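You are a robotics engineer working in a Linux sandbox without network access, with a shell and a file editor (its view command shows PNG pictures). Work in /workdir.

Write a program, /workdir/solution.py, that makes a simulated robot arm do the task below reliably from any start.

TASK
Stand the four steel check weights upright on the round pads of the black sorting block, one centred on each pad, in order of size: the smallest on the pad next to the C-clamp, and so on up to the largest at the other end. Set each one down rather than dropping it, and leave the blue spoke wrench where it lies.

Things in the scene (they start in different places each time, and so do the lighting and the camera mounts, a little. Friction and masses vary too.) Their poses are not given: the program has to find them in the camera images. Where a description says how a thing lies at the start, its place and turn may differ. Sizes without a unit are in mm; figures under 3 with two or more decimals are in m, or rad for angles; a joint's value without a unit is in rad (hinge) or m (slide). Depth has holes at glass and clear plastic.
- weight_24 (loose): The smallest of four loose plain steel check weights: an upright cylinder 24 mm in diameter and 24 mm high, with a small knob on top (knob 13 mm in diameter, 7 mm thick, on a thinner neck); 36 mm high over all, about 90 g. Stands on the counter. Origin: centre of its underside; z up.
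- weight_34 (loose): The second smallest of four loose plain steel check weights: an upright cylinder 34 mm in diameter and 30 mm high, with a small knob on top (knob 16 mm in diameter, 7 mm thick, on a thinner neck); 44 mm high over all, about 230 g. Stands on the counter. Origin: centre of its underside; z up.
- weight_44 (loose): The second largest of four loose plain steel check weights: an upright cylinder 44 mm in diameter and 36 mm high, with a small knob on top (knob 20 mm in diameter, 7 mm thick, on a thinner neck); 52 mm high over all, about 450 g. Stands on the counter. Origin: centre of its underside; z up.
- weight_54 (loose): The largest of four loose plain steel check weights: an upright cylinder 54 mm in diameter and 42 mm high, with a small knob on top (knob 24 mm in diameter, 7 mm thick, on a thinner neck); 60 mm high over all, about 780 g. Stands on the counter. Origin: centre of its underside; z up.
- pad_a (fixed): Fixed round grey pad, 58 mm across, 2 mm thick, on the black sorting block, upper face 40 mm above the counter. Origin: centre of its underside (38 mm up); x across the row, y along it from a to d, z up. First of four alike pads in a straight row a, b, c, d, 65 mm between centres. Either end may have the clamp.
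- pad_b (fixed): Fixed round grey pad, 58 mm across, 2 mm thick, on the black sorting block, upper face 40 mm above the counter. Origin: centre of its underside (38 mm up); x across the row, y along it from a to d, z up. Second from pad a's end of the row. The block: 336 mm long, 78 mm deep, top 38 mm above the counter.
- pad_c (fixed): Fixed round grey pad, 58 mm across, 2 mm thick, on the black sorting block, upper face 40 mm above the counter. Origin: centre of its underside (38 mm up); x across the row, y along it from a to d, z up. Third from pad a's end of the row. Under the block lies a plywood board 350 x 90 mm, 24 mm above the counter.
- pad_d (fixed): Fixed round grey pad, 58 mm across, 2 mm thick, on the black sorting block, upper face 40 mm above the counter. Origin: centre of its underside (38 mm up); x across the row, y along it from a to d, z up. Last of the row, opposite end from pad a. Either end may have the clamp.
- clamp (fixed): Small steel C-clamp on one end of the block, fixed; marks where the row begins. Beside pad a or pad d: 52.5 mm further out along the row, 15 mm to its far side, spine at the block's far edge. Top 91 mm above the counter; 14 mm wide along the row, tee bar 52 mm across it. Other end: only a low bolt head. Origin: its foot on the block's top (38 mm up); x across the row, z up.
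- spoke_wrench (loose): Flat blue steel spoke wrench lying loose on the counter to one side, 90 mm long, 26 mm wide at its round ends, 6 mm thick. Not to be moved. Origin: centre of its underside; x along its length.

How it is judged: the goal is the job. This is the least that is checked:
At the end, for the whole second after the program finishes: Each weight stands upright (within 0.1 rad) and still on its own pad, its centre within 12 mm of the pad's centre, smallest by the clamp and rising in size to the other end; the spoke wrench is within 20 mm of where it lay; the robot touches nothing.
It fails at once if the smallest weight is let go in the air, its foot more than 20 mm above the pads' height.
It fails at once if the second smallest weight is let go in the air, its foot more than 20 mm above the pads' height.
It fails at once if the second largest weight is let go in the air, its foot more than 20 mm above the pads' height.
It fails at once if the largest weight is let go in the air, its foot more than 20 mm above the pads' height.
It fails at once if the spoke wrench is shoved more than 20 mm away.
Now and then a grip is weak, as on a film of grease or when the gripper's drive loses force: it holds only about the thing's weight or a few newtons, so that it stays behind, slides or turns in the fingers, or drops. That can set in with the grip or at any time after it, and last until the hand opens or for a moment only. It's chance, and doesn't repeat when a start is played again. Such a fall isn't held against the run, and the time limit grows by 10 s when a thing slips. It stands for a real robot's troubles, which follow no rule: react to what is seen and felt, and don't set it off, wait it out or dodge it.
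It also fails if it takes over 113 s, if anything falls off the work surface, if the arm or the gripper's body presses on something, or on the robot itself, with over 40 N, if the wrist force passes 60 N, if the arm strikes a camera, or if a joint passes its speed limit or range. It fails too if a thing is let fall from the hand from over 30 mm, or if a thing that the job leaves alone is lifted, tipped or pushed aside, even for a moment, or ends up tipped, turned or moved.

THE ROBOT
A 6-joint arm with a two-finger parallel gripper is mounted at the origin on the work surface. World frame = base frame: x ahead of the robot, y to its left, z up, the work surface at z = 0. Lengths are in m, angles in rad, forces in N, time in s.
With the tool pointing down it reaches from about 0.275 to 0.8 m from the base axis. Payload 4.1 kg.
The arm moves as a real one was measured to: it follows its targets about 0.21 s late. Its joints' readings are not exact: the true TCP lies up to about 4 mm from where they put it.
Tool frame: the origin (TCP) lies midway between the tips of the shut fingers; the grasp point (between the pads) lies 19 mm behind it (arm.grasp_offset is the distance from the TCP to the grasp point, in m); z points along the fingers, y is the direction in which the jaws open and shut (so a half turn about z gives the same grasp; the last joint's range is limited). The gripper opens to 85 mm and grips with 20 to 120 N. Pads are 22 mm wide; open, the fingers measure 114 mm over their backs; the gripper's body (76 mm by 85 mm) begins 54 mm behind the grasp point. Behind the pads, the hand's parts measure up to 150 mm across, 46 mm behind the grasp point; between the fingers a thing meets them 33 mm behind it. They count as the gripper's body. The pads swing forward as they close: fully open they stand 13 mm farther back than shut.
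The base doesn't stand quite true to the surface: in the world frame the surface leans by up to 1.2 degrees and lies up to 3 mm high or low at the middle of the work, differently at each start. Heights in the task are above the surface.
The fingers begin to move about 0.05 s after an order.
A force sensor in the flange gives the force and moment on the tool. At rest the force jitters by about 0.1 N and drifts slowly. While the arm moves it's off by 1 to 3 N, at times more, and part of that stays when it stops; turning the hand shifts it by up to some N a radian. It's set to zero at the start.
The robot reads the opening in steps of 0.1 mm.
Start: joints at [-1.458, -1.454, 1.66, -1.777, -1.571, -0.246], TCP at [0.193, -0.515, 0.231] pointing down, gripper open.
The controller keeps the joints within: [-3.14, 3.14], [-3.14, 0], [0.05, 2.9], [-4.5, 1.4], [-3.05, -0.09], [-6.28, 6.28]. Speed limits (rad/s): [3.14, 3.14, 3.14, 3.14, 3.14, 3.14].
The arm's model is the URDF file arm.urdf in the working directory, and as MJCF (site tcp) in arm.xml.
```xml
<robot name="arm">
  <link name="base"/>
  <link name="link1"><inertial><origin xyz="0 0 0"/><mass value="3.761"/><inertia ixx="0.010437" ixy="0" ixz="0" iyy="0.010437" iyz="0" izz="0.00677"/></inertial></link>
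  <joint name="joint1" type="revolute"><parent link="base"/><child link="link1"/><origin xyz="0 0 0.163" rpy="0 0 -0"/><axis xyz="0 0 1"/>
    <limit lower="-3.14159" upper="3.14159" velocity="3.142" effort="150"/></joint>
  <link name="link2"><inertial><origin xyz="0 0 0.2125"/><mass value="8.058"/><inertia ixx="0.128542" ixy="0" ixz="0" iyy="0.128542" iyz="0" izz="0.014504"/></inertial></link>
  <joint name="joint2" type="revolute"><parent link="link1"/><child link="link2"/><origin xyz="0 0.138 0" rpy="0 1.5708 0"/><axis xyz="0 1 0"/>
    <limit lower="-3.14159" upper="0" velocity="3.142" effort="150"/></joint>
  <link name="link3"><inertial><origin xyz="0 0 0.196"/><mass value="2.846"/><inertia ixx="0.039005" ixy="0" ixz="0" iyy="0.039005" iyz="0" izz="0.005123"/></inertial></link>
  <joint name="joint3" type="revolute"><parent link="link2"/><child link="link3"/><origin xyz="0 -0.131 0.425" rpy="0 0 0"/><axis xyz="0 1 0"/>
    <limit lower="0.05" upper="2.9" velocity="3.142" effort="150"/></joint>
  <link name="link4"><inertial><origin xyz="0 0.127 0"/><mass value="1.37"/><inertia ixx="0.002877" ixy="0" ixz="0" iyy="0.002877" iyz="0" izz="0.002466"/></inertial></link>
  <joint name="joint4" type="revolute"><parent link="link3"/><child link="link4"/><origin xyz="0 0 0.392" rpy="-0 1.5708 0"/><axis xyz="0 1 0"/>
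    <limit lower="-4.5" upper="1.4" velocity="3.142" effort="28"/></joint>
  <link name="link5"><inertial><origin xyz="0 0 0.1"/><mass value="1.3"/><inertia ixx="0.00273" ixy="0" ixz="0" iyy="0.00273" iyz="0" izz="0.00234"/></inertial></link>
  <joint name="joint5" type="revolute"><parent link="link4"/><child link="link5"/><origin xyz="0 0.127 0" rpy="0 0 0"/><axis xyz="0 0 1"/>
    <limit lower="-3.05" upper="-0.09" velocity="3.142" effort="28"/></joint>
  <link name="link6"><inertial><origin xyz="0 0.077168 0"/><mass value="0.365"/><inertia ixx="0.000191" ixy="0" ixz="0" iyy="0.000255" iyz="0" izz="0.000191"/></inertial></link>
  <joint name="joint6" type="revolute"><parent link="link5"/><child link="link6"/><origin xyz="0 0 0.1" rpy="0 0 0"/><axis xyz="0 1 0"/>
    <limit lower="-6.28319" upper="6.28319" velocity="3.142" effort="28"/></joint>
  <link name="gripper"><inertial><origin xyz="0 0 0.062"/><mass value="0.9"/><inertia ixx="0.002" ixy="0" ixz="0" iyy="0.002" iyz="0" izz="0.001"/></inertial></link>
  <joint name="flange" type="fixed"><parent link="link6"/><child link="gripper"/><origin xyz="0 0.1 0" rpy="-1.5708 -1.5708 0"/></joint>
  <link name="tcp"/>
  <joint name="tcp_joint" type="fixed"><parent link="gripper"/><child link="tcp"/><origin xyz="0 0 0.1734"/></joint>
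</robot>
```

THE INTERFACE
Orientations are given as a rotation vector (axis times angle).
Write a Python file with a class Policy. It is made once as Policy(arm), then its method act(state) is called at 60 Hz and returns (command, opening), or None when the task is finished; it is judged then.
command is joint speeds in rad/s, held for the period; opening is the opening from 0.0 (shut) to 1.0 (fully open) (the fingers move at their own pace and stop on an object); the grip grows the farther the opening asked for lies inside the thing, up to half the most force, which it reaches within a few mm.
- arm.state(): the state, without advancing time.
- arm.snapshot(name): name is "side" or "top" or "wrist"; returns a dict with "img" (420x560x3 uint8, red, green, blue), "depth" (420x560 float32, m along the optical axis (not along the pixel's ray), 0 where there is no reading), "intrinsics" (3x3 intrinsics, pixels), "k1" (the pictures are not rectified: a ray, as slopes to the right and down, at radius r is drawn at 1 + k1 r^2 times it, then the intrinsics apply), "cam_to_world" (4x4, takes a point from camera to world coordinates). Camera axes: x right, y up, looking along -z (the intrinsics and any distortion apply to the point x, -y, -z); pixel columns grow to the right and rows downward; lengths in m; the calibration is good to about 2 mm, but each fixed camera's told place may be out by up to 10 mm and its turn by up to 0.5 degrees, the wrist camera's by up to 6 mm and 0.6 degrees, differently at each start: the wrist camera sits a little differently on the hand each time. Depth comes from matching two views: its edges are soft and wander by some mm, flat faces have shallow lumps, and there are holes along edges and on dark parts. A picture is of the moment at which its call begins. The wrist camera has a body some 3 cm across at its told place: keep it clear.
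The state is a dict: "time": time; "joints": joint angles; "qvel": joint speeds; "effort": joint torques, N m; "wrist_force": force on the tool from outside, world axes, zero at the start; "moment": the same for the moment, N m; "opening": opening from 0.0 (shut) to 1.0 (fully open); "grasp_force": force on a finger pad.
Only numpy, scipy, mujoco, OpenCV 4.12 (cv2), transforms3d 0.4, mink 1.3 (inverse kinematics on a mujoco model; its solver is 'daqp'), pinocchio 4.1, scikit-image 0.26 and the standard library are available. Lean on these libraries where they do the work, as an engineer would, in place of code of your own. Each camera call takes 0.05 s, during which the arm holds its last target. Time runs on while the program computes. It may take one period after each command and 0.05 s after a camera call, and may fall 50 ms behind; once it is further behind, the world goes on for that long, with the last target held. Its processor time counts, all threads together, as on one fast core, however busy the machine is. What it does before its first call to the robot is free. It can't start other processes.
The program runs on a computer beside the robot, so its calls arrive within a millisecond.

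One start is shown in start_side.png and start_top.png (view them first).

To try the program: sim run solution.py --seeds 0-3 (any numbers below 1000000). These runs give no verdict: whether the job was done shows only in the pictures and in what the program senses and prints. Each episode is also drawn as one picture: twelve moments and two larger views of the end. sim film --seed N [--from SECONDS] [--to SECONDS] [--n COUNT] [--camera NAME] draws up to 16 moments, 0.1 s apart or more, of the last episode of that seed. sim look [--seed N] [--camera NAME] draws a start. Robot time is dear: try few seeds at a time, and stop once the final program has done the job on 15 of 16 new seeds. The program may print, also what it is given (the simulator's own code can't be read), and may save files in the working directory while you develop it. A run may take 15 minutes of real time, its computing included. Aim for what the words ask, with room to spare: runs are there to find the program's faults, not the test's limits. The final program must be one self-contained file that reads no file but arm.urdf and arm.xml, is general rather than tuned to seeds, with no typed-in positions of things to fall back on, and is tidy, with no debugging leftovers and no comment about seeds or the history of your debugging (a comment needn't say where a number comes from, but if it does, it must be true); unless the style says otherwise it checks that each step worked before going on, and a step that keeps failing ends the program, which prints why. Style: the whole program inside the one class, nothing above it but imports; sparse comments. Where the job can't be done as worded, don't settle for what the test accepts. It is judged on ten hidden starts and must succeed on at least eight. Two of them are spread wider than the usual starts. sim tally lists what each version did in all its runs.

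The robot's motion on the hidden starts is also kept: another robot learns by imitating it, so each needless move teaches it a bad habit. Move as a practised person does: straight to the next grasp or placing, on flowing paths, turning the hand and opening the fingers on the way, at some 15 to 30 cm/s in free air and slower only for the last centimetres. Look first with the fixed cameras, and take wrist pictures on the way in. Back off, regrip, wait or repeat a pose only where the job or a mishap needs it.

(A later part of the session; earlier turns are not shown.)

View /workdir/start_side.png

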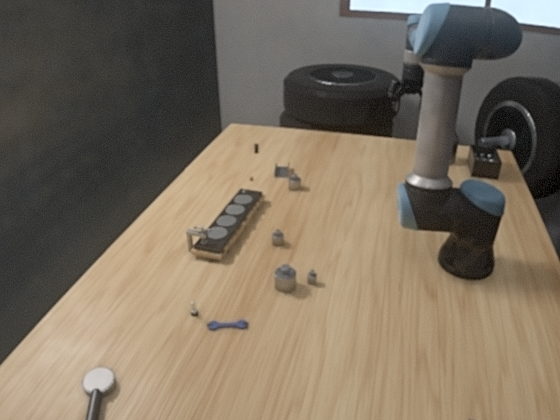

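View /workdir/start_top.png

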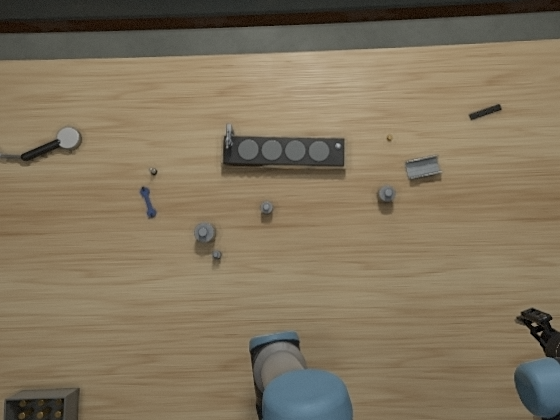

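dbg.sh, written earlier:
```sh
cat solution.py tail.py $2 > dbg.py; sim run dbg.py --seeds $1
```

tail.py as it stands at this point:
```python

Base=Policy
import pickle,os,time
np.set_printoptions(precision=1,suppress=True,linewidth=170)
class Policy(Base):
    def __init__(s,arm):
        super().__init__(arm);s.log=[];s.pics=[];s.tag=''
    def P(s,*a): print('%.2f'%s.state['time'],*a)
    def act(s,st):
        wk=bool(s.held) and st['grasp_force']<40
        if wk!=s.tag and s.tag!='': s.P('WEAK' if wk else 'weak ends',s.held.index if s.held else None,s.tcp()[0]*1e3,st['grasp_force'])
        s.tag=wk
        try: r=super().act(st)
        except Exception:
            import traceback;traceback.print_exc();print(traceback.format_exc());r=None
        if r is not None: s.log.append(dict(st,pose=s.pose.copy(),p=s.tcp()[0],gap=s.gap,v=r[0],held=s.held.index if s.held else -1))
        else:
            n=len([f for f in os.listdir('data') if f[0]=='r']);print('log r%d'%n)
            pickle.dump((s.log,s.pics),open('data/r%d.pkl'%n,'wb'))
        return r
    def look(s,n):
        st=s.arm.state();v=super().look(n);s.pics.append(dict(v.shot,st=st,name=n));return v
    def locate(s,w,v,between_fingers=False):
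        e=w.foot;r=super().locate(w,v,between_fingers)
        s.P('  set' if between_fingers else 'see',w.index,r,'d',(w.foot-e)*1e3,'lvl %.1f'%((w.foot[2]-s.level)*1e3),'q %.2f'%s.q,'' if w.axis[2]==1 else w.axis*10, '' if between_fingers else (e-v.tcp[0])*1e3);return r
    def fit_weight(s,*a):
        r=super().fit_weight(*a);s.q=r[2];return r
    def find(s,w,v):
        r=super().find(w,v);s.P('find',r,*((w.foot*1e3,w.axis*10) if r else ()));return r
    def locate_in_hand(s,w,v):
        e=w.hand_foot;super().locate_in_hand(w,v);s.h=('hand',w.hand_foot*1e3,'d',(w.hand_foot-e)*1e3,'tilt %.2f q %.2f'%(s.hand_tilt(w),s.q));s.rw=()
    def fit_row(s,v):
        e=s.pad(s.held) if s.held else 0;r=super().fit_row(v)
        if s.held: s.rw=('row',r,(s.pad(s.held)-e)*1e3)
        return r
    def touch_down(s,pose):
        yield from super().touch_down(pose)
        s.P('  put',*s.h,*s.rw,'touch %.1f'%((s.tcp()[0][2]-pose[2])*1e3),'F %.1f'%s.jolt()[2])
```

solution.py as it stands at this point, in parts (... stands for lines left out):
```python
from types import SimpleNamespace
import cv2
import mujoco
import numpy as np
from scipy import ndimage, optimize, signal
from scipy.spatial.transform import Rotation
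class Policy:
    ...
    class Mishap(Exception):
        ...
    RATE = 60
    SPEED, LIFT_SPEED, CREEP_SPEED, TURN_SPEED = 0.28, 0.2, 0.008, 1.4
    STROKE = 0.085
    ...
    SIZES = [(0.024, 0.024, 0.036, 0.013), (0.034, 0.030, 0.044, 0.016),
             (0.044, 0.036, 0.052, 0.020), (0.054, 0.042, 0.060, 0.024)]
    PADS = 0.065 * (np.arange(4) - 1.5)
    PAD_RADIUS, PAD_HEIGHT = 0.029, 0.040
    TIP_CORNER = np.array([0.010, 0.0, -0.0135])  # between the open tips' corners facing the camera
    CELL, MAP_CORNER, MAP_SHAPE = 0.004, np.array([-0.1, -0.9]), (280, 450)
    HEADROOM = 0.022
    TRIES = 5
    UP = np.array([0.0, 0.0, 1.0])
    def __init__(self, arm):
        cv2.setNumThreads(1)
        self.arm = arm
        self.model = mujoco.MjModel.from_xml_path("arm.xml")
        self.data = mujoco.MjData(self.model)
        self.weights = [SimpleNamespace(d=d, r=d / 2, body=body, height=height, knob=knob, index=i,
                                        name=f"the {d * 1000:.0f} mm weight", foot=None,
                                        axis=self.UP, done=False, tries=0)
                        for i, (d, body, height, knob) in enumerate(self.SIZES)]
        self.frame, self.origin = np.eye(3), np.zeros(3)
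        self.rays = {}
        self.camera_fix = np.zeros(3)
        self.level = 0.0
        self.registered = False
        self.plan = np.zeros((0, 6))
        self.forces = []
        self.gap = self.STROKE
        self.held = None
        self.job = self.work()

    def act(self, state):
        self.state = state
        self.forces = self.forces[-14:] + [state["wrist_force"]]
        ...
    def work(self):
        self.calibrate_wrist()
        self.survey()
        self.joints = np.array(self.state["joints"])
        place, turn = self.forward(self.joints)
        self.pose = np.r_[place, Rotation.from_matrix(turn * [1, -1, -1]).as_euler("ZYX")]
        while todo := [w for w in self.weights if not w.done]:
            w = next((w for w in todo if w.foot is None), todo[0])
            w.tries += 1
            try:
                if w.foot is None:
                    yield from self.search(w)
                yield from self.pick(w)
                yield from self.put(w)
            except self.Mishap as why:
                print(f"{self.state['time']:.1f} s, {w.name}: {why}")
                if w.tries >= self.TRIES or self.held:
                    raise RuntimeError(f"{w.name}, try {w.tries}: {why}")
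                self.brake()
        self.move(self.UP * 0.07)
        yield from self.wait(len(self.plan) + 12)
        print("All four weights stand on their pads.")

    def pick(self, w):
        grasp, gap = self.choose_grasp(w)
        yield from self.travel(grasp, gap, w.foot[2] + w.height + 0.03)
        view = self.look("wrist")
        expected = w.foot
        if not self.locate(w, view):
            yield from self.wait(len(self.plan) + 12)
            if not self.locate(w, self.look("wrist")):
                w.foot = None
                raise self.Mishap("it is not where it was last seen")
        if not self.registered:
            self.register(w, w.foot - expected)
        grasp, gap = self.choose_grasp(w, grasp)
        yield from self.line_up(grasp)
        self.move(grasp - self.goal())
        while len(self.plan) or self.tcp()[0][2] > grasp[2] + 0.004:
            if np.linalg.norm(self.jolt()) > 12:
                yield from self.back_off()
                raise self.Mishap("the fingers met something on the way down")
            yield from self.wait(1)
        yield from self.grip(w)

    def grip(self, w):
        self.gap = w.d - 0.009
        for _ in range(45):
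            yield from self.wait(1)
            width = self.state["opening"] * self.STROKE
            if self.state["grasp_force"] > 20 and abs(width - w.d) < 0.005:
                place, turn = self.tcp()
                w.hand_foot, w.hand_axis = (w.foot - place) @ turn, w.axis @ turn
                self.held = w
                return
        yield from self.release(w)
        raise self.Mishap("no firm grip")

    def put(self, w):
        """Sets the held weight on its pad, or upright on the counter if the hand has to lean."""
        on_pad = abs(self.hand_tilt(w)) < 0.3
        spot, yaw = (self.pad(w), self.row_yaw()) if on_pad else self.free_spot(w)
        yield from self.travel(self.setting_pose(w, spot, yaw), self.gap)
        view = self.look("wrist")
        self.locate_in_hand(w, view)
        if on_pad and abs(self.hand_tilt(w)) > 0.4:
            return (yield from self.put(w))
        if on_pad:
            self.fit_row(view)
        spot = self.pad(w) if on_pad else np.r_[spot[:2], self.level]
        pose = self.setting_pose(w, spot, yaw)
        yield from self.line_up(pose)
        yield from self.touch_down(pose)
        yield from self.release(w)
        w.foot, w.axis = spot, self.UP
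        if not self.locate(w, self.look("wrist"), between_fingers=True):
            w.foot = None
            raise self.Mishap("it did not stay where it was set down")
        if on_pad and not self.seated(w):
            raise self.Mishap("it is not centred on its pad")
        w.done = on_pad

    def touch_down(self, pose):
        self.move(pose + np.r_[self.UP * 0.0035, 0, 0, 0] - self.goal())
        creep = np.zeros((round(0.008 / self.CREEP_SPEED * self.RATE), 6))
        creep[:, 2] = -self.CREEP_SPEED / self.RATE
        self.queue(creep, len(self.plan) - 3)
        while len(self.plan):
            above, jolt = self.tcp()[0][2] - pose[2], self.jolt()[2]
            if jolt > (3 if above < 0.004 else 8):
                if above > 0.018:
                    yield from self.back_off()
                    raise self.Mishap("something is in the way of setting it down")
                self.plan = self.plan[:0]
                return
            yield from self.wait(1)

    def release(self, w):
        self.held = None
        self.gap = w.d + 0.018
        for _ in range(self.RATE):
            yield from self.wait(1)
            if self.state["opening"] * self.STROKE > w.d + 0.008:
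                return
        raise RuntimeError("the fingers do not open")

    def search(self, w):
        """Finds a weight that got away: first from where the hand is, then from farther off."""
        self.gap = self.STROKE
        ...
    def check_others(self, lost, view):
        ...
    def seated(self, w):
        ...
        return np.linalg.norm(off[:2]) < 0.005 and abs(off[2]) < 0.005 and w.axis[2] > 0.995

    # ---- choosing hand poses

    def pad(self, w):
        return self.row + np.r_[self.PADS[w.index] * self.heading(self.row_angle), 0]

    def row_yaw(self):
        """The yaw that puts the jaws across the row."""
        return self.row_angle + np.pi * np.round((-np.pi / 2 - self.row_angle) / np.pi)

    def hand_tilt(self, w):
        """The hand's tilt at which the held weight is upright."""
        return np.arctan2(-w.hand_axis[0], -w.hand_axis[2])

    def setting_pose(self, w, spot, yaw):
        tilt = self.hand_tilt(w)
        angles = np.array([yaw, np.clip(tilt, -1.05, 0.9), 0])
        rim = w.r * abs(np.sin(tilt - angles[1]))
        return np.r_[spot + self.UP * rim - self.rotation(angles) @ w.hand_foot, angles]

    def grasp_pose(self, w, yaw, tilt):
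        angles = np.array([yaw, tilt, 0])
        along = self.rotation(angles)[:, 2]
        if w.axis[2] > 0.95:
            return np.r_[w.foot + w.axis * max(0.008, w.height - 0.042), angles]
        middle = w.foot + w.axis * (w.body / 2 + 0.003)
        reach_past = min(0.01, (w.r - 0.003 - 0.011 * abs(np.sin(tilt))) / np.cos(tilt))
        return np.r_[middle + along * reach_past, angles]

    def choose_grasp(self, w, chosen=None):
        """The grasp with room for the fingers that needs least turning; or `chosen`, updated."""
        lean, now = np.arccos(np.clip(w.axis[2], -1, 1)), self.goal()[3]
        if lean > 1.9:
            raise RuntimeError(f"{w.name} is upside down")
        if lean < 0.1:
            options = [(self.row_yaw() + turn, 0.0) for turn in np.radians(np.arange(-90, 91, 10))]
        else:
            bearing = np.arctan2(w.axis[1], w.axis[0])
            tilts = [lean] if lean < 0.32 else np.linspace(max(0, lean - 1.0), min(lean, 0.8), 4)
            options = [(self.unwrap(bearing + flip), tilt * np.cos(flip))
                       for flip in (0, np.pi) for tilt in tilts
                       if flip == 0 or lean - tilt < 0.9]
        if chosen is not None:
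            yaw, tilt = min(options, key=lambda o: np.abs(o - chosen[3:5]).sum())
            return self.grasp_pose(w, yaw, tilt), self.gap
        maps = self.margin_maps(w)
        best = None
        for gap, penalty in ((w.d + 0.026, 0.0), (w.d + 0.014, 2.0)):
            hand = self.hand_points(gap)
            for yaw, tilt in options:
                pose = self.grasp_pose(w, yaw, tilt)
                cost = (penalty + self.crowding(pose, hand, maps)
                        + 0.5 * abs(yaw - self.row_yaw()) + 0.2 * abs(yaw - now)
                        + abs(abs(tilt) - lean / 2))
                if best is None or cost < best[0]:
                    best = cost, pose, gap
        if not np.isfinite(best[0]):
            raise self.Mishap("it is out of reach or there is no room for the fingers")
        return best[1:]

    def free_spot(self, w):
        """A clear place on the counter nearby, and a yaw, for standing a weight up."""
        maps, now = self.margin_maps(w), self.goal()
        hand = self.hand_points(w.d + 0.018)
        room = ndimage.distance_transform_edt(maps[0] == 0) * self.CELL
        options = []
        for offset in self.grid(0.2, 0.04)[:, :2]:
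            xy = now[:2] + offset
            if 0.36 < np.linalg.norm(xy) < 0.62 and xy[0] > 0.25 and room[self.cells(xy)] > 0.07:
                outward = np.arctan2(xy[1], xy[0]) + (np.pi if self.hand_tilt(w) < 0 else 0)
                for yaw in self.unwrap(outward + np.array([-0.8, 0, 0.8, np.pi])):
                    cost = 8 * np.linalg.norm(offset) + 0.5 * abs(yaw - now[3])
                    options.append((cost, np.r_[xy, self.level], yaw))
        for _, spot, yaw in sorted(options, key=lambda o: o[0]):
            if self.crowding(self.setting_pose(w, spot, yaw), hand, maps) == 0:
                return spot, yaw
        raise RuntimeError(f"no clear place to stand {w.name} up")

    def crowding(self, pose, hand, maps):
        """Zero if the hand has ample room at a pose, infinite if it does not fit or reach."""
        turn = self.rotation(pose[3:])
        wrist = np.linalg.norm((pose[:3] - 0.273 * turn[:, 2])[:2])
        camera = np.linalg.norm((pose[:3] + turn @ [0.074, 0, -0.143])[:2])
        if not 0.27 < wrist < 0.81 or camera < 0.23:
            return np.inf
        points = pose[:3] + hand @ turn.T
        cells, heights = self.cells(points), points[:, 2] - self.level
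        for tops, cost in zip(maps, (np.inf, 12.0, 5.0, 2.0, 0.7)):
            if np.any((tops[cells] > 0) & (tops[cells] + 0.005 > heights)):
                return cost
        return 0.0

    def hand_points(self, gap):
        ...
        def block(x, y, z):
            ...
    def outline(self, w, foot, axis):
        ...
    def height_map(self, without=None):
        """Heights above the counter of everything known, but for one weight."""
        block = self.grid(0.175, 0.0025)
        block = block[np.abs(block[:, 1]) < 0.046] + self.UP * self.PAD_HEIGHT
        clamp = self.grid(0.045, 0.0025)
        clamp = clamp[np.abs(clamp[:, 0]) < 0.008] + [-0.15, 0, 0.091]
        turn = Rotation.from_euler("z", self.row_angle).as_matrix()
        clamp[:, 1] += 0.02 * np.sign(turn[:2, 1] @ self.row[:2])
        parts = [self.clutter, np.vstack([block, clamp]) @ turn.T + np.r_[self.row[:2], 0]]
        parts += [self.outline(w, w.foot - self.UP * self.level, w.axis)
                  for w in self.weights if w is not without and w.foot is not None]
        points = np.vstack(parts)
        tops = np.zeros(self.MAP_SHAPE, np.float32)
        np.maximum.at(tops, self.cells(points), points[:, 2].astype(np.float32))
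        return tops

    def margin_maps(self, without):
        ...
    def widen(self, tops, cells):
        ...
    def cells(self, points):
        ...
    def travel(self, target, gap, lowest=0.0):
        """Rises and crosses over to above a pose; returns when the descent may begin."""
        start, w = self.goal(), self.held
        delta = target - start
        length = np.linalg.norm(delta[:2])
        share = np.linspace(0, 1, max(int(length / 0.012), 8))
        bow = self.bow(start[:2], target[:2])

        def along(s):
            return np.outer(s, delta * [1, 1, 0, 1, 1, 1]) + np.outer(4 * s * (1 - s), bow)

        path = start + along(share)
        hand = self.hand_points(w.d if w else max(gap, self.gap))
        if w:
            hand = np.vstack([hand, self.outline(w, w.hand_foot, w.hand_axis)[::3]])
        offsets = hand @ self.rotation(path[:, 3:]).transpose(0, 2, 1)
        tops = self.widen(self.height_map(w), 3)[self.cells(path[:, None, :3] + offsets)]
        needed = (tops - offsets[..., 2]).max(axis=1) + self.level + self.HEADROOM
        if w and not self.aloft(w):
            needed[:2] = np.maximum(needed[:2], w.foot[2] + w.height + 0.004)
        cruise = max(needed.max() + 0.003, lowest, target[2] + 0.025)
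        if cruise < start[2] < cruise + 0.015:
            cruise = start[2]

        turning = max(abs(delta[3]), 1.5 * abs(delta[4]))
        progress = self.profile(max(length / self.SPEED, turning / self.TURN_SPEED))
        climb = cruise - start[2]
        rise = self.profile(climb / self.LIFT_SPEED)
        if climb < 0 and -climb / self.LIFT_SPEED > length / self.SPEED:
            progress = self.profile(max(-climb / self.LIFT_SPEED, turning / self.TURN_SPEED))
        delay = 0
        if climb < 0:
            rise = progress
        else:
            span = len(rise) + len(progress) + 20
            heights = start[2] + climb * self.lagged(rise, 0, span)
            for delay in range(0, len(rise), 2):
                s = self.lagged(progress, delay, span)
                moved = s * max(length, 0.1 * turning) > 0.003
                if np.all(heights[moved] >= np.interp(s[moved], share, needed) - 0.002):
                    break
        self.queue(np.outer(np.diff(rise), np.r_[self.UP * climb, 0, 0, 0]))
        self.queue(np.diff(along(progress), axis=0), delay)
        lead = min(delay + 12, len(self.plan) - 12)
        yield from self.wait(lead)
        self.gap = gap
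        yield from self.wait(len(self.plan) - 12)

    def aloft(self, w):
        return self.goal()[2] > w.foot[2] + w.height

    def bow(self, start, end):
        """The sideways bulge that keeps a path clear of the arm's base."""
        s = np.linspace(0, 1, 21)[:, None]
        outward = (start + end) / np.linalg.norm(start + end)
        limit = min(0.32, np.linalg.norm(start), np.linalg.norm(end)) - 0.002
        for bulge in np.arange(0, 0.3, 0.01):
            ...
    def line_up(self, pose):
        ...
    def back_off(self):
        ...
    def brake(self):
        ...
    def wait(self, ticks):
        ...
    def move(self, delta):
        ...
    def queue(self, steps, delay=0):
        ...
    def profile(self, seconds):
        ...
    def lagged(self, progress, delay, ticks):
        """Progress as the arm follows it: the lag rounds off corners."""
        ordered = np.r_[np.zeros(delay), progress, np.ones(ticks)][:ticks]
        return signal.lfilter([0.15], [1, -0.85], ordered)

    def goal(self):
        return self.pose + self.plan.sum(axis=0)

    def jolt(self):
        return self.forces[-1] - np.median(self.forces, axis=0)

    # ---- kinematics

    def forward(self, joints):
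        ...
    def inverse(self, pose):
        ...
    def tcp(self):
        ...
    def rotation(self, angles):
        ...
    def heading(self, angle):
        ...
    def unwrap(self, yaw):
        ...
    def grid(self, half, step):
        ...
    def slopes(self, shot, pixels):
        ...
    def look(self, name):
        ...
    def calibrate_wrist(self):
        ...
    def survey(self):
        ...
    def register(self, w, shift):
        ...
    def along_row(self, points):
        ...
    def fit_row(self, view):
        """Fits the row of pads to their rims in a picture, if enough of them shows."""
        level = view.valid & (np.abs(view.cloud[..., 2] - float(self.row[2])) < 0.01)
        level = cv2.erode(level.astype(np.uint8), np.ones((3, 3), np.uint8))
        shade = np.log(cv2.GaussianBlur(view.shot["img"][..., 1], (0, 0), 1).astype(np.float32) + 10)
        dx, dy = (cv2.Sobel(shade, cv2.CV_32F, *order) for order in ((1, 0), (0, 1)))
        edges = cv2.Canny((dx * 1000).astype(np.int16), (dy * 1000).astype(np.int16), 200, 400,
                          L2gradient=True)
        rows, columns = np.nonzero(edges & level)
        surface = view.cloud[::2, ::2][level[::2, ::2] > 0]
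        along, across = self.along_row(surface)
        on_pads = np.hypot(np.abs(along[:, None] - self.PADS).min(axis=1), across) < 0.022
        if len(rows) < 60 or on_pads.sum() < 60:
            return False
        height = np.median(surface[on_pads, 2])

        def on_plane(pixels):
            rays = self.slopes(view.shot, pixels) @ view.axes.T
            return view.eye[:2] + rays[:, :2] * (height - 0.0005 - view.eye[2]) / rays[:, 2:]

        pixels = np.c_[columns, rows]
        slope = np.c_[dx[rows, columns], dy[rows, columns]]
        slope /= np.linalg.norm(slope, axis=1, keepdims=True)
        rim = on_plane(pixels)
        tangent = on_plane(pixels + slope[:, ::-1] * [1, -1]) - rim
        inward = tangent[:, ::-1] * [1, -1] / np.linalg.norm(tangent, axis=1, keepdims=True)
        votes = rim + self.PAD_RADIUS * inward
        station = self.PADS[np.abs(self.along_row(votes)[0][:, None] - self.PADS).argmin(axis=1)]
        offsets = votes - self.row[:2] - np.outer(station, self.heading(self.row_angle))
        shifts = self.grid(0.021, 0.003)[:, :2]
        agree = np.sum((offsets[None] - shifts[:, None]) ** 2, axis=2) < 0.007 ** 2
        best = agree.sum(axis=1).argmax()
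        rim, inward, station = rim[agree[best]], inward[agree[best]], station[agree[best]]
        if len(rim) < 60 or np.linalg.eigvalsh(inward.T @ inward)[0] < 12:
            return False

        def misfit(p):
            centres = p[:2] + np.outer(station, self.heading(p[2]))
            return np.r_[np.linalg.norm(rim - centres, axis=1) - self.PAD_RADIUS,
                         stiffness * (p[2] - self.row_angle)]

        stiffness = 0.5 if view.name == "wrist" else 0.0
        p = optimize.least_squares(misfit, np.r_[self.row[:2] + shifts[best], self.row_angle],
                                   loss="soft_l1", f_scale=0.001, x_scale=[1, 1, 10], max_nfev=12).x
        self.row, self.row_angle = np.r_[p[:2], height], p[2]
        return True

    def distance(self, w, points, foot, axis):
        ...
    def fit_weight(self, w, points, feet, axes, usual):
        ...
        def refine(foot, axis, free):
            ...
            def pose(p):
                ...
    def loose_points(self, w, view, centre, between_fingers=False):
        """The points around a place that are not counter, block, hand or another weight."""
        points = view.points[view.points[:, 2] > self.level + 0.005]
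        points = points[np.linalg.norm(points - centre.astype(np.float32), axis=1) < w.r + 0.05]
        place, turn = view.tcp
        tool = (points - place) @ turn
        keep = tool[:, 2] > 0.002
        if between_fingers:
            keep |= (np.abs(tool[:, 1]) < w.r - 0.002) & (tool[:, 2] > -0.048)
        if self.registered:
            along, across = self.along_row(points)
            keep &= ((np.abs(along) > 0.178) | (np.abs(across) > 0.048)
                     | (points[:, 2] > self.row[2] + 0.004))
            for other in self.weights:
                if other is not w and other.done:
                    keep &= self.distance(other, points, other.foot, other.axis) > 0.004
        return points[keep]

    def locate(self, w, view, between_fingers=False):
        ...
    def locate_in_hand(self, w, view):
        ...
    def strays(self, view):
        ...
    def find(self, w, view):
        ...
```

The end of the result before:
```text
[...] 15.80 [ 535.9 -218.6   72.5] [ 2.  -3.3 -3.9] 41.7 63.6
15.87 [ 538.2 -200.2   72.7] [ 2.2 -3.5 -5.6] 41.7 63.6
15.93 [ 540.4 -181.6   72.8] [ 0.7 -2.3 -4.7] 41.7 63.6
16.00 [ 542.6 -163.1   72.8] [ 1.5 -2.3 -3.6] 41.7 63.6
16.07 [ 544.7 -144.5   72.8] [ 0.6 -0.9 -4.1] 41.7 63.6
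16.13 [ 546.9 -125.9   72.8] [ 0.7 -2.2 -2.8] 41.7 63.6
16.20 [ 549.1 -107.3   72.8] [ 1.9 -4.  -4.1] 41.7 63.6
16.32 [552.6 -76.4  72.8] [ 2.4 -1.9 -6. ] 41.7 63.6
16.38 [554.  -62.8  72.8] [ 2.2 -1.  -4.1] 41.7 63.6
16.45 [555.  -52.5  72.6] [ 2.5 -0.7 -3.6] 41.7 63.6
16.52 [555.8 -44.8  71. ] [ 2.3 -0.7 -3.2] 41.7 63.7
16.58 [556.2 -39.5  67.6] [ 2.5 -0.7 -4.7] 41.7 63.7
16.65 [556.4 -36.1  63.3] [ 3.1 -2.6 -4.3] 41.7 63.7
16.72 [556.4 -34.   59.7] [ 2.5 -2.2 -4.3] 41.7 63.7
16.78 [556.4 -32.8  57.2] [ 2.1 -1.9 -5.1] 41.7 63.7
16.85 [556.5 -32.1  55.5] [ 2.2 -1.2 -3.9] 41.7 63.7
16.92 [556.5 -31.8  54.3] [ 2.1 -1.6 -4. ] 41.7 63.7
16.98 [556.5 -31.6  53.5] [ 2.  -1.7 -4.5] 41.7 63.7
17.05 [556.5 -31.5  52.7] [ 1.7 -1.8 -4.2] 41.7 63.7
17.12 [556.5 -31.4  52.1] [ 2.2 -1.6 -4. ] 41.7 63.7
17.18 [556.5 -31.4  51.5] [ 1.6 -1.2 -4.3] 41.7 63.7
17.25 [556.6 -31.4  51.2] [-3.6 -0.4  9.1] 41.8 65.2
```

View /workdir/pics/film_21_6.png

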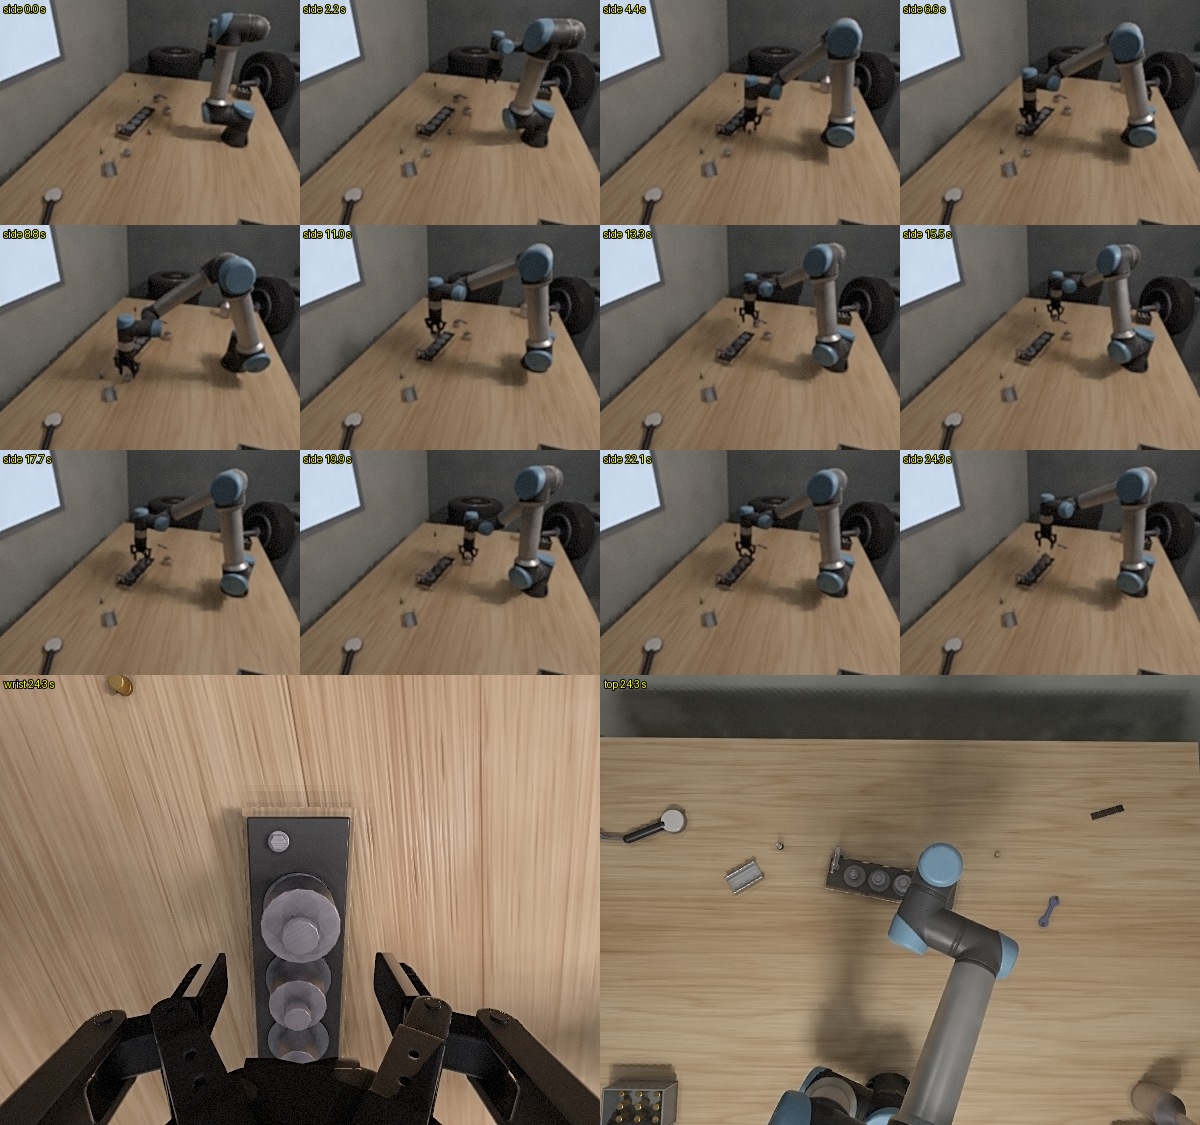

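```bash
cd /workdir; cat > ed.py <<'E'
import re
s=open('solution.py').read()
def rep(a,b):
    global s
    assert s.count(a)==1,(s.count(a),a);s=s.replace(a,b)
def fn(name,new):
    global s
    m=re.search(r'    def %s\(.*?(?=\n    def |\n    # ----|\Z)'%name,s,re.S);s=s[:m.start()]+new.strip('\n')+'\n'+s[m.end():]
E
cat > e1.py <<'E'
exec(open('ed.py').read())
rep("axis=self.UP, done=False, tries=0)","axis=self.UP, done=False, cramped=False, tries=0)")
rep("        self.job = self.work()\n","""        self.job = self.work()
        # Touching memory now, while time is free, makes the first pictures quicker to work through.
        for _ in range(2):
            np.ones(3_500_000) + np.ones(3_500_000)
""")
rep("w = next((w for w in todo if w.foot is None), todo[0])","w = min(todo, key=lambda w: (w.foot is not None, w.cramped, self.pad_taken(w)))")
rep("""                if w.tries >= self.TRIES or self.held:
                    raise RuntimeError(f"{w.name}, try {w.tries}: {why}")
""","""                if w.tries >= self.TRIES or self.held:
                    raise RuntimeError(f"{w.name}, try {w.tries}: {why}")
""")
fn('pick','''
    def pick(self, w):
        grasp = self.choose_grasp(w)
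        top = self.outline(w, w.foot, w.axis)[:, 2].max()
        yield from self.travel(grasp.pose, grasp.gap, top + 0.03)
        foot, axis = w.foot, w.axis
        if not self.locate(w, self.look("wrist")):
            yield from self.wait(len(self.plan) + 12)
            if not self.locate(w, self.look("wrist")):
                w.foot = None
                raise self.Mishap("it is not where it was last seen")
        shift = w.foot - foot
        if not self.registered:
            self.register(w, shift)
        elif np.linalg.norm(shift) > 0.018 or w.axis @ axis < 0.99:
            raise self.Mishap("it has moved")
        pose = grasp.pose + np.r_[shift, 0, 0, 0]
        yield from self.line_up(pose)
        self.move(pose - self.goal())
        while len(self.plan) or self.tcp()[0][2] > pose[2] + 0.004:
            if np.linalg.norm(self.jolt()) > 10 or not len(self.plan) and self.resting():
                yield from self.back_off(0.03)
                raise self.Mishap("the fingers met something on the way down")
            yield from self.wait(1)
        w.width = grasp.width
        yield from self.grip(w)
''')
rep("""        self.gap = w.d - 0.009
""","""        self.gap = w.width - 0.009
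""")
rep("abs(width - w.d) < 0.005","abs(width - w.width) < 0.005")
fn('put','''
    def put(self, w):
        """Sets the held weight on its pad. If it is not upright in the hand, or the pad is
        taken, it goes to a clear place on the counter, to be picked up afresh."""
        on_pad = w.hand_axis[2] < -0.95 and not self.pad_taken(w)
        spot, yaw = (self.pad(w), self.row_yaw()) if on_pad else self.free_spot(w)
        yield from self.travel(self.setting_pose(w, spot, yaw), self.gap)
        for _ in range(self.TRIES):
            view = self.look("wrist")
            self.locate_in_hand(w, view)
            if on_pad and w.hand_axis[2] > -0.9:
                return (yield from self.put(w))
            if on_pad:
                self.fit_row(view)
            pose = self.setting_pose(w, self.pad(w) if on_pad else np.r_[spot[:2], self.level], yaw)
            if (yield from self.touch_down(pose)):
                break
        else:
            raise self.Mishap("it cannot be set down")
        yield from self.release(w)
        turn = self.rotation(pose[3:])
        w.foot, w.axis = pose[:3] + turn @ w.hand_foot, turn @ w.hand_axis
        if not self.locate(w, self.look("wrist"), between_fingers=True):
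            w.foot = None
            raise self.Mishap("it did not stay where it was set down")
        if on_pad and not self.seated(w):
            raise self.Mishap("it is not centred on its pad")
        w.done = on_pad
        for other in self.weights:
            other.cramped = False
''')
fn('touch_down','''
    def touch_down(self, pose):
        """Lowers the weight until it touches. False if it shifts in the grip or is stopped early."""
        squeeze, shifted = self.state["grasp_force"], False
        yield from self.line_up(pose)
        self.move(pose + np.r_[self.UP * 0.003, 0, 0, 0] - self.goal())
        creep = np.zeros((round(0.008 / self.CREEP_SPEED * self.RATE), 6))
        creep[:, 2] = -self.CREEP_SPEED / self.RATE
        self.queue(creep, max(len(self.plan) - 3, 0))
        while len(self.plan):
            above, force = self.tcp()[0][2] - pose[2], self.state["grasp_force"]
            touched = self.jolt()[2] > (3 if above < 0.004 else 8)
            if touched and above < 0.012:
                self.halt()
                break
            shifted |= abs(force - squeeze) > 2
            if touched or shifted and force > 40 and above > 0.004:
                yield from self.back_off(0.005)
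                return False
            yield from self.wait(1)
        return True
''')
rep("self.gap = w.d + 0.018","self.gap = w.width + 0.018")
rep("> w.d + 0.008:","> w.width + 0.008:")
rep("    def row_yaw(self):",'''    def pad_taken(self, w):
        return any(np.linalg.norm((self.outline(other, other.foot, other.axis) - self.pad(w))[:, :2],
                                  axis=1).min() < w.r + 0.003
                   for other in self.weights
                   if other is not w and other.foot is not None and not other.done)

    def row_yaw(self):''')
fn('hand_tilt','''
    def hand_tilt(self, w):
        """The hand's tilt for setting the held weight down: upright, unless held by its ends."""
        x, y, z = w.hand_axis
        return 0.0 if abs(y) > 0.7 else np.clip(np.arctan2(-x, -z), -1.05, 0.9)
''')
fn('setting_pose','''
    def setting_pose(self, w, spot, yaw):
        angles = np.array([yaw, self.hand_tilt(w), 0])
        turn = self.rotation(angles)
        foot, rise = turn @ w.hand_foot, (turn @ w.hand_axis)[2]
        rim = w.r * np.sqrt(1 - rise ** 2) if rise < 0.995 else 0.0
        return np.r_[spot + self.UP * rim - foot, angles]
''')
fn('grasp_pose','''
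    def grasp_options(self, w):
        """Ways to take a weight as it stands, leans or lies: (cost, pose, width across the jaws)."""
        lean, bearing = np.arccos(np.clip(w.axis[2], -1, 1)), np.arctan2(w.axis[1], w.axis[0])
        if lean > 1.9:
            raise RuntimeError(f"{w.name} is upside down")
        low = w.foot + w.axis * max(0.008, w.height - 0.042)
        if lean < 0.1:
            for turn in np.radians(np.arange(-90, 91, 10)):
                yield 0.0, np.r_[low, self.row_yaw() + turn, 0, 0], w.d
            return
        for flip in (0, np.pi):
            yaw = self.unwrap(bearing + flip)
            if lean < 0.32:
                yield 0.0, np.r_[low, yaw, lean * np.cos(flip), 0], w.d
                continue
            # The turn to upright is shared between a tilt at the grasp and one at setting down.
            for tilt in np.linspace(max(0, lean - (0.85 if flip else 1.0)), min(lean, 0.85), 4):
                angles = [yaw, tilt * np.cos(flip), 0]
                past = min(0.01, (w.r - 0.004 - 0.011 * np.sin(tilt)) / np.cos(tilt))
                place = w.foot + w.axis * (w.body / 2 + 0.003) + self.rotation(angles)[:, 2] * past
                yield abs(tilt - lean / 2), np.r_[place, angles], w.d
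            if lean > 1.45:
                place = w.foot + w.axis * w.height / 2 - self.UP * min(0.014, w.r - 0.004)
                yield 14.0, np.r_[place, self.unwrap(yaw + np.pi / 2), 0, 0], w.height
''')
fn('choose_grasp','''
    def choose_grasp(self, w):
        """The grasp with room for the fingers that needs least turning."""
        now, maps, options = self.goal()[3], self.margin_maps(w), []
        nudges = [(0.0, (0, 0, 0)), (14.0, (0.006, 0, 0)), (14.0, (-0.006, 0, 0)),
                  (14.0, (0, 0, -0.25 * w.r))]
        for cost, pose, width in self.grasp_options(w):
            cost += 0.5 * abs(pose[3] - self.row_yaw()) + 0.2 * abs(pose[3] - now)
            turn = self.rotation(pose[3:])
            options += [(cost + awkward + tight, pose + np.r_[turn @ nudge, 0, 0, 0], width, spare)
                        for awkward, nudge in nudges for tight, spare in ((0.0, 0.024), (2.0, 0.012))]
        best, hands = SimpleNamespace(cost=np.inf), {}
        for cost, pose, width, spare in sorted(options, key=lambda option: option[0]):
            if cost >= best.cost:
                break
            gap = width + spare
            if gap not in hands:
                hands[gap] = self.hand_points(gap)
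            cost += self.crowding(pose, hands[gap], maps)
            if cost < best.cost:
                best = SimpleNamespace(cost=cost, pose=pose, width=width, gap=gap)
        w.cramped = best.cost == np.inf
        if w.cramped:
            raise self.Mishap("it is out of reach or there is no room for the fingers")
        return best
''')
rep("""a yaw, for standing a weight up.\"\"\"""","""a yaw, for setting a weight down.\"\"\"""")
rep("hand = self.hand_points(w.d + 0.018)","hand = self.hand_points(w.width + 0.018)")
rep("no clear place to stand {w.name} up","no clear place to set {w.name} down")
rep("zip(maps, (np.inf, 12.0, 5.0, 2.0, 0.7))","zip(maps, (np.inf, 20.0, 5.0, 2.0, 0.7))")
rep("tops[cells] + 0.005 > heights","tops[cells] + 0.002 > heights")
rep("+ self.UP * self.PAD_HEIGHT\n","+ self.UP * 0.038\n")
rep("self.hand_points(w.d if w else","self.hand_points(w.width if w else")
rep("""        if w and not self.aloft(w):
            needed[:2] = np.maximum(needed[:2], w.foot[2] + w.height + 0.004)
""","""        if w and np.linalg.norm(start[:2] - w.foot[:2]) < w.height:
            needed[:2] = np.maximum(needed[:2], self.outline(w, w.foot, w.axis)[:, 2].max() + 0.004)
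""")
rep('''    def aloft(self, w):
        return self.goal()[2] > w.foot[2] + w.height

''','')
fn('back_off','''
    def halt(self):
        """Stops a descent, taking back the lead that the target has on the arm."""
        self.plan = np.zeros((4, 6))
        self.plan[:, 2] = (self.tcp()[0][2] - self.pose[2]) / len(self.plan)

    def back_off(self, height):
        self.halt()
        self.move(self.UP * height)
        yield from self.wait(len(self.plan) + 6)
''')
rep("    def jolt(self):","""    def resting(self):
        return np.abs(self.state["qvel"]).max() < 0.01

    def jolt(self):""")
rep("< w.r - 0.002) &","< w.width / 2 - 0.002) &")
rep("""        surface = view.cloud[::2, ::2][level[::2, ::2] > 0]
        along, across = self.along_row(surface)
        on_pads = np.hypot(np.abs(along[:, None] - self.PADS).min(axis=1), across) < 0.022
        if len(rows) < 60 or on_pads.sum() < 60:
            return False
        height = np.median(surface[on_pads, 2])
""","""        if len(rows) < 60:
            return False
""")
rep("""        level = view.valid & (np.abs(view.cloud[..., 2] - float(self.row[2])) < 0.01)
""","""        height = self.row[2] = self.level + self.PAD_HEIGHT
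        level = view.valid & (np.abs(view.cloud[..., 2] - height) < 0.01)
""")
open('solution.py','w').write(s)
E
python e1.py
sed -i 's/^        yield from super().touch_down(pose)/        r=yield from super().touch_down(pose)/; s/^        s.P(.  put.*/&; return r/' tail.py
cat > drop.py <<'E'

Dbg=Policy
class Policy(Dbg):
    """dev only: lets go of weights over the block's front edge to exercise the recovery"""
    WHICH=(0,1,2,3)
    def __init__(s,arm):
        super().__init__(arm);s.dropped=set();s.k=0
    def act(s,st):
        r=super().act(st)
        if r is None: return r
        w=s.held
        if w and w.index in s.WHICH and w.index not in s.dropped:
            al,ac=s.along_row(s.tcp()[0])
            if abs(ac)<s.AT and abs(al)<.2: s.dropped.add(w.index);s.k=6;s.P('DROP',w.index,al*1e3,ac*1e3)
        if s.k: s.k-=1;return r[0],r[1]+.2
        return r
    AT=0.088
    def choose_grasp(s,w):
        g=super().choose_grasp(w)
        if w.tries>1: s.P('grasp cost %.1f'%g.cost,g.pose[:3]*1e3,np.degrees(g.pose[3:5]),g.width,g.gap)
        return g
E
sh dbg.sh 9-10 drop.py
```

```text
seed 9: stopped at 46.93 s: the force at the wrist passed 60 N (46.93 s, 1.02 s of it while the program computed)
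  peaks (forces smoothed over 0.04 s; joint_speed as a share of its limit): {'wrist_N': 62.76, 'joint_speed': 0.75}
  printed:
    2.67 see 0 True d [-8.3 -8.  -2.9] lvl -0.4 q 1.00  [ 35.6  48.4 -87.2]
    4.73 DROP 0 -129.42921840507418 85.90750110457135
    4.78 WEAK 0 [ 556.7 -122.    73.3] 20.122520327568054
    5.0 s, the 24 mm weight: it slipped out of the fingers
    5.00 weak ends None [602.6 -98.5  73.7] 0.0
    5.62 see 1 True d [-5.6  0.3  0.8] lvl 0.2 q 1.00  [-147.7   55.2 -106.5]
    5.62 see 2 False d [0. 0. 0.] lvl -0.6 q 0.00  [-169.4  343.4 -106.5]
    5.62 see 3 False d [0. 0. 0.] lvl -0.6 q 0.00  [-126.5  125.2 -106.5]
    5.62 find True [491.5 -97.7   9.7] [ 9.9 -1.5  0. ]
    5.62 grasp cost 14.2 [ 509.3 -100.3    1.8] [-98.5   0. ] 0.036 0.06
    6.20 see 0 True d [-0.2  0.3 -0.1] lvl 11.8 q 1.00 [ 9.9 -1.5 -0. ] [-83.7  -6.6 -83.4]
    9.05   put hand [-1.4 18.1 -7. ] d [-1.4  0.1  0.5] tilt 0.00 q 1.00 touch -0.6 F 5.0
    9.18   set 0 True d [ 0.1  0.1 -0.5] lvl 11.5 q 1.00 [ 8.9  4.6 -0. ] 
    9.18 grasp cost 1.5 [ 481.3 -133.6    7.5] [27.4 32.7] 0.024 0.048
    10.73 see 0 True d [ 1.4  0.7 -0.9] lvl 11.2 q 1.00 [8.8 4.7 0.1] [-12.4  -6.4 -41.3]
    14.45   put hand [-13.    0.4   6.4] d [-0.6  0.4  0.4] tilt -0.99 q 1.00 touch 0.8 F 4.5
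    14.60   set 0 True d [-0.2  0.2  1.1] lvl 0.1 q 1.00  
    14.60 grasp cost 0.2 [ 482.5 -172.7    7.9] [-82.9   0. ] 0.024 0.048
    16.15 see 0 True d [-1.4 -0.9 -2.1] lvl 0.0 q 1.00  [ -2.2   1.  -63.7]
    19.35   put hand [0.2 0.3 8.8] d [0.2 0.3 0.4] tilt -0.00 q 1.00 row True [-0.1 -0.2 -0.1] touch 0.0 F 5.5
    19.48   set 0 True d [ 0.1  0.1 -0.1] lvl 39.6 q 1.00  
    20.52 see 1 True d [ 0.3  0.3 -0.2] lvl -0.2 q 1.00  [ -56.6   20.5 -101.4]
    22.55 DROP 1 -26.89276910864649 85.02920575997571
    22.60 WEAK 1 [541.7 -23.3  69.6] 13.806436210870743
    23.0 s, the 34 mm weight: it slipped out of the fingers
    22.98 weak ends None [603.8 -19.8  73.5] 11.437330468911568
    23.52 see 0 True d [0.3 1.2 0.5] lvl 40.4 q 0.99  [ 11.  -63.9 -66.2]
    23.52 see 2 False d [0. 0. 0.] lvl -0.6 q 0.00  [-155.5  278.8 -106.7]
    23.52 see 3 True d [-0.7  1.6  0.7] lvl 0.1 q 0.99  [-112.6   60.5 -106.7]
    23.52 find True [556.  -22.6  14.4] [-9.9 -1.3  0.1]
    23.5 s, the 34 mm weight: it is out of reach or there is no room for the fingers
    24.89 see 2 True d [-4.6  3.   0.6] lvl -0.4 q 1.00  [-30.3  52.  -90.5]
    26.96 DROP 2 196.72306242200062 86.02457766346866
    27.01 WEAK 2 [507.6 186.5  72.9] 9.72433939576149
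    27.2 s, the 44 mm weight: it slipped out of the fingers
    27.23 weak ends None [542.8 137.5  73.7] 0.0
    27.77 see 0 False d [0. 0. 0.] lvl 40.4 q 0.00  [  32.3 -149.2  -65.6]
    27.77 see 1 True d [0.1 0.1 0.9] lvl 17.6 q 0.99 [-9.9 -1.3 -0. ] [-34.9 -90.9 -89.3]
    27.77 see 3 True d [ 0.2 -0.1  0.5] lvl 0.6 q 1.00  [ -92.3  -24.3 -105.9]
    27.77 find False
    28.77 see 0 True d [ 0.3 -3.1  0.4] lvl 41.1 q 0.95  [  31.4 -147.9 -156.3]
    28.77 see 1 True d [ 2.  -1.  -0.1] lvl 17.7 q 0.98 [-9.9 -1.2 -0.1] [ -35.7  -89.4 -179.1]
    28.77 see 3 True d [-0.5 -1.2 -0.2] lvl 0.7 q 0.98  [ -93.   -23.1 -196.1]
    28.77 find True [452.1 165.2  14.6] [-6.3 -7.6  1.5]
    28.77 grasp cost 0.6 [443.  154.3  10.2] [-129.7   40.4] 0.044 0.068
    29.76 see 2 True d [3.  2.4 3.5] lvl 21.1 q 1.00 [-6.9 -7.3  0.3] [-36.   37.4 -90.9]
    33.64   put hand [-15.2   0.1   7.9] d [-1.8  0.   1.7] tilt -0.84 q 1.00 touch 0.9 F 6.2
    33.77   set 2 True d [0.3 1.6 0. ] lvl -0.4 q 1.00  
    33.8 s, the 34 mm weight: it is out of reach or there is no room for the fingers
    33.77 grasp cost 0.3 [446.3 158.3  10. ] [-82.5   0. ] 0.044 0.068
    35.21 see 2 True d [ 1.4 -2.8 -1.8] lvl -0.2 q 1.00  [  1.3   0.7 -80.9]
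    38.42   put hand [-0.2  0.2 11. ] d [-0.2  0.2  0.5] tilt -0.00 q 1.00 row True [ 0.3 -1.3  0. ] touch -0.3 F 7.2
    38.56   set 2 True d [-0.1  0.  -0.3] lvl 39.8 q 1.00  
    38.6 s, the 34 mm weight: it is out of reach or there is no room for the fingers
    39.61 see 3 True d [ 0.7  0.8 -0.5] lvl -0.0 q 0.99  [ -37.6   -0.5 -116.6]
    41.69 DROP 3 54.38953350361143 86.92821256026511
    41.74 WEAK 3 [524.3  59.3  99.6] 14.246854037046432
    42.0 s, the 54 mm weight: it slipped out of the fingers
    41.96 weak ends None [557.   80.6 115.1] 0.0
    42.33 see 0 False d [0. 0. 0.] lvl 40.8 q 0.00  [  28.  -190.8  -79.1]
    42.33 see 1 True d [-2.4  0.3  0.3] lvl 17.8 q 0.99 [-9.9 -1.3  0.1] [ -37.4 -130.1 -102.4]
    42.33 see 2 True d [0.5 1.  0.4] lvl 40.5 q 1.00  [ 11.  -62.  -79.8]
    42.33 find True [455.9  64.5  18.7] [7.5 2.5 6.1]
    42.33 grasp cost 1.1 [470.9  69.5  23.9] [-161.8  -18.6] 0.054 0.078
    43.54 see 3 True d [-2.4  1.1  0.2] lvl 20.3 q 0.98 [7.5 2.5 6.1] [-43.1 -13.6 -98.5]
seed 10: stopped at 27.06 s: the force at the wrist passed 60 N (27.06 s, 0.7 s of it while the program computed)
  peaks (forces smoothed over 0.04 s; joint_speed as a share of its limit): {'wrist_N': 60.26, 'joint_speed': 0.74}
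  printed:
    2.91 see 0 True d [-1.  -0.9 -6.3] lvl -0.5 q 1.00  [ 31.7  51.3 -93.3]
    4.78 DROP 0 -92.55354671245189 87.24547759925963
    4.83 WEAK 0 [554.3 -55.6  64.5] 20.300937294960022
    5.1 s, the 24 mm weight: it slipped out of the fingers
    5.09 weak ends None [610.5 -61.6  66.7] 0.0
    5.81 see 1 False d [0. 0. 0.] lvl -0.7 q 0.00  [-279.5  311.7 -106.4]
    5.81 see 2 False d [0. 0. 0.] lvl -0.7 q 0.00  [-294.8 -305.9 -106.4]
    5.81 see 3 False d [0. 0. 0.] lvl -0.7 q 0.00  [-202.6  132.6 -106.4]
    5.81 find True [480.6 -58.3   5.1] [10.  -0.2 -0. ]
    5.81 grasp cost 3.3 [494.3 -58.6   3. ] [-1.2 32.7] 0.024 0.048
    7.17 see 0 True d [1.3 2.2 0.4] lvl 11.7 q 1.00 [10.  -0.2  0. ] [-39.3   0.9 -63.3]
    10.97   put hand [-12.5   0.1   6.3] d [-0.1  0.1  0.3] tilt -1.00 q 1.00 touch 1.1 F 4.4
    11.12   set 0 True d [-0.2  0.2  0.9] lvl -0.2 q 1.00  
    11.12 grasp cost 0.3 [495.4 -96.2   4.4] [-92.5   0. ] 0.024 0.048
    12.62 see 0 True d [-1.4 -0.8 -1.8] lvl -0.0 q 0.99  [ -2.1   0.7 -63.7]
    15.43   put hand [0.5 0.1 8.9] d [0.5 0.1 0.5] tilt -0.00 q 1.00 row True [-0.2  0.2  0.2] touch 0.0 F 6.4
    15.56   set 0 True d [ 0.1 -0.2  0.1] lvl 39.8 q 1.00  
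    17.48 see 1 True d [-0.7 -1.3 -2.2] lvl -0.6 q 1.00  [ -41.    43.8 -102. ]
    20.31 DROP 1 37.62257113604933 86.48198136931464
    20.36 WEAK 1 [559.9  67.   68.1] 13.537655621767044
    20.6 s, the 34 mm weight: it slipped out of the fingers
    20.62 weak ends None [609.9  23.1  68.1] 0.0
    21.20 see 0 True d [-1.5  0.1 -0. ] lvl 40.5 q 0.98  [ -5.8 -62.5 -65. ]
    21.20 see 2 False d [0. 0. 0.] lvl -0.3 q 0.00  [-299.5 -368.8 -105.9]
    21.20 see 3 True d [-0.3 -2.7 -1.2] lvl -1.5 q 0.98  [-207.3   69.7 -105.9]
    21.20 find True [518.6  -5.5   9.7] [ 8.3 -5.5  0.3]
    21.20 grasp cost 21.4 [536.9 -17.7  -2.6] [-123.7    0. ] 0.044 0.055999999999999994
    21.73 see 1 True d [ -7.5 -22.8   1.3] lvl 17.2 q 0.86 [ 9.7 -2.2 -0.3] [-80.    1.9 -86.4]
    21.7 s, the 34 mm weight: it has moved
    21.73 grasp cost 6.2 [523.9 -31.2   4.4] [-12.8  39.1] 0.034 0.058
    23.37 see 1 True d [ 4.4 -1.1 -0.8] lvl 16.7 q 0.98 [ 9.8 -2.  -0. ] [-14.1   1.1 -51.8]
seed 9 drawn, picture: /workdir/pics/film_23_9.png
seed 10 drawn, picture: /workdir/pics/film_23_10.png
2 run
```

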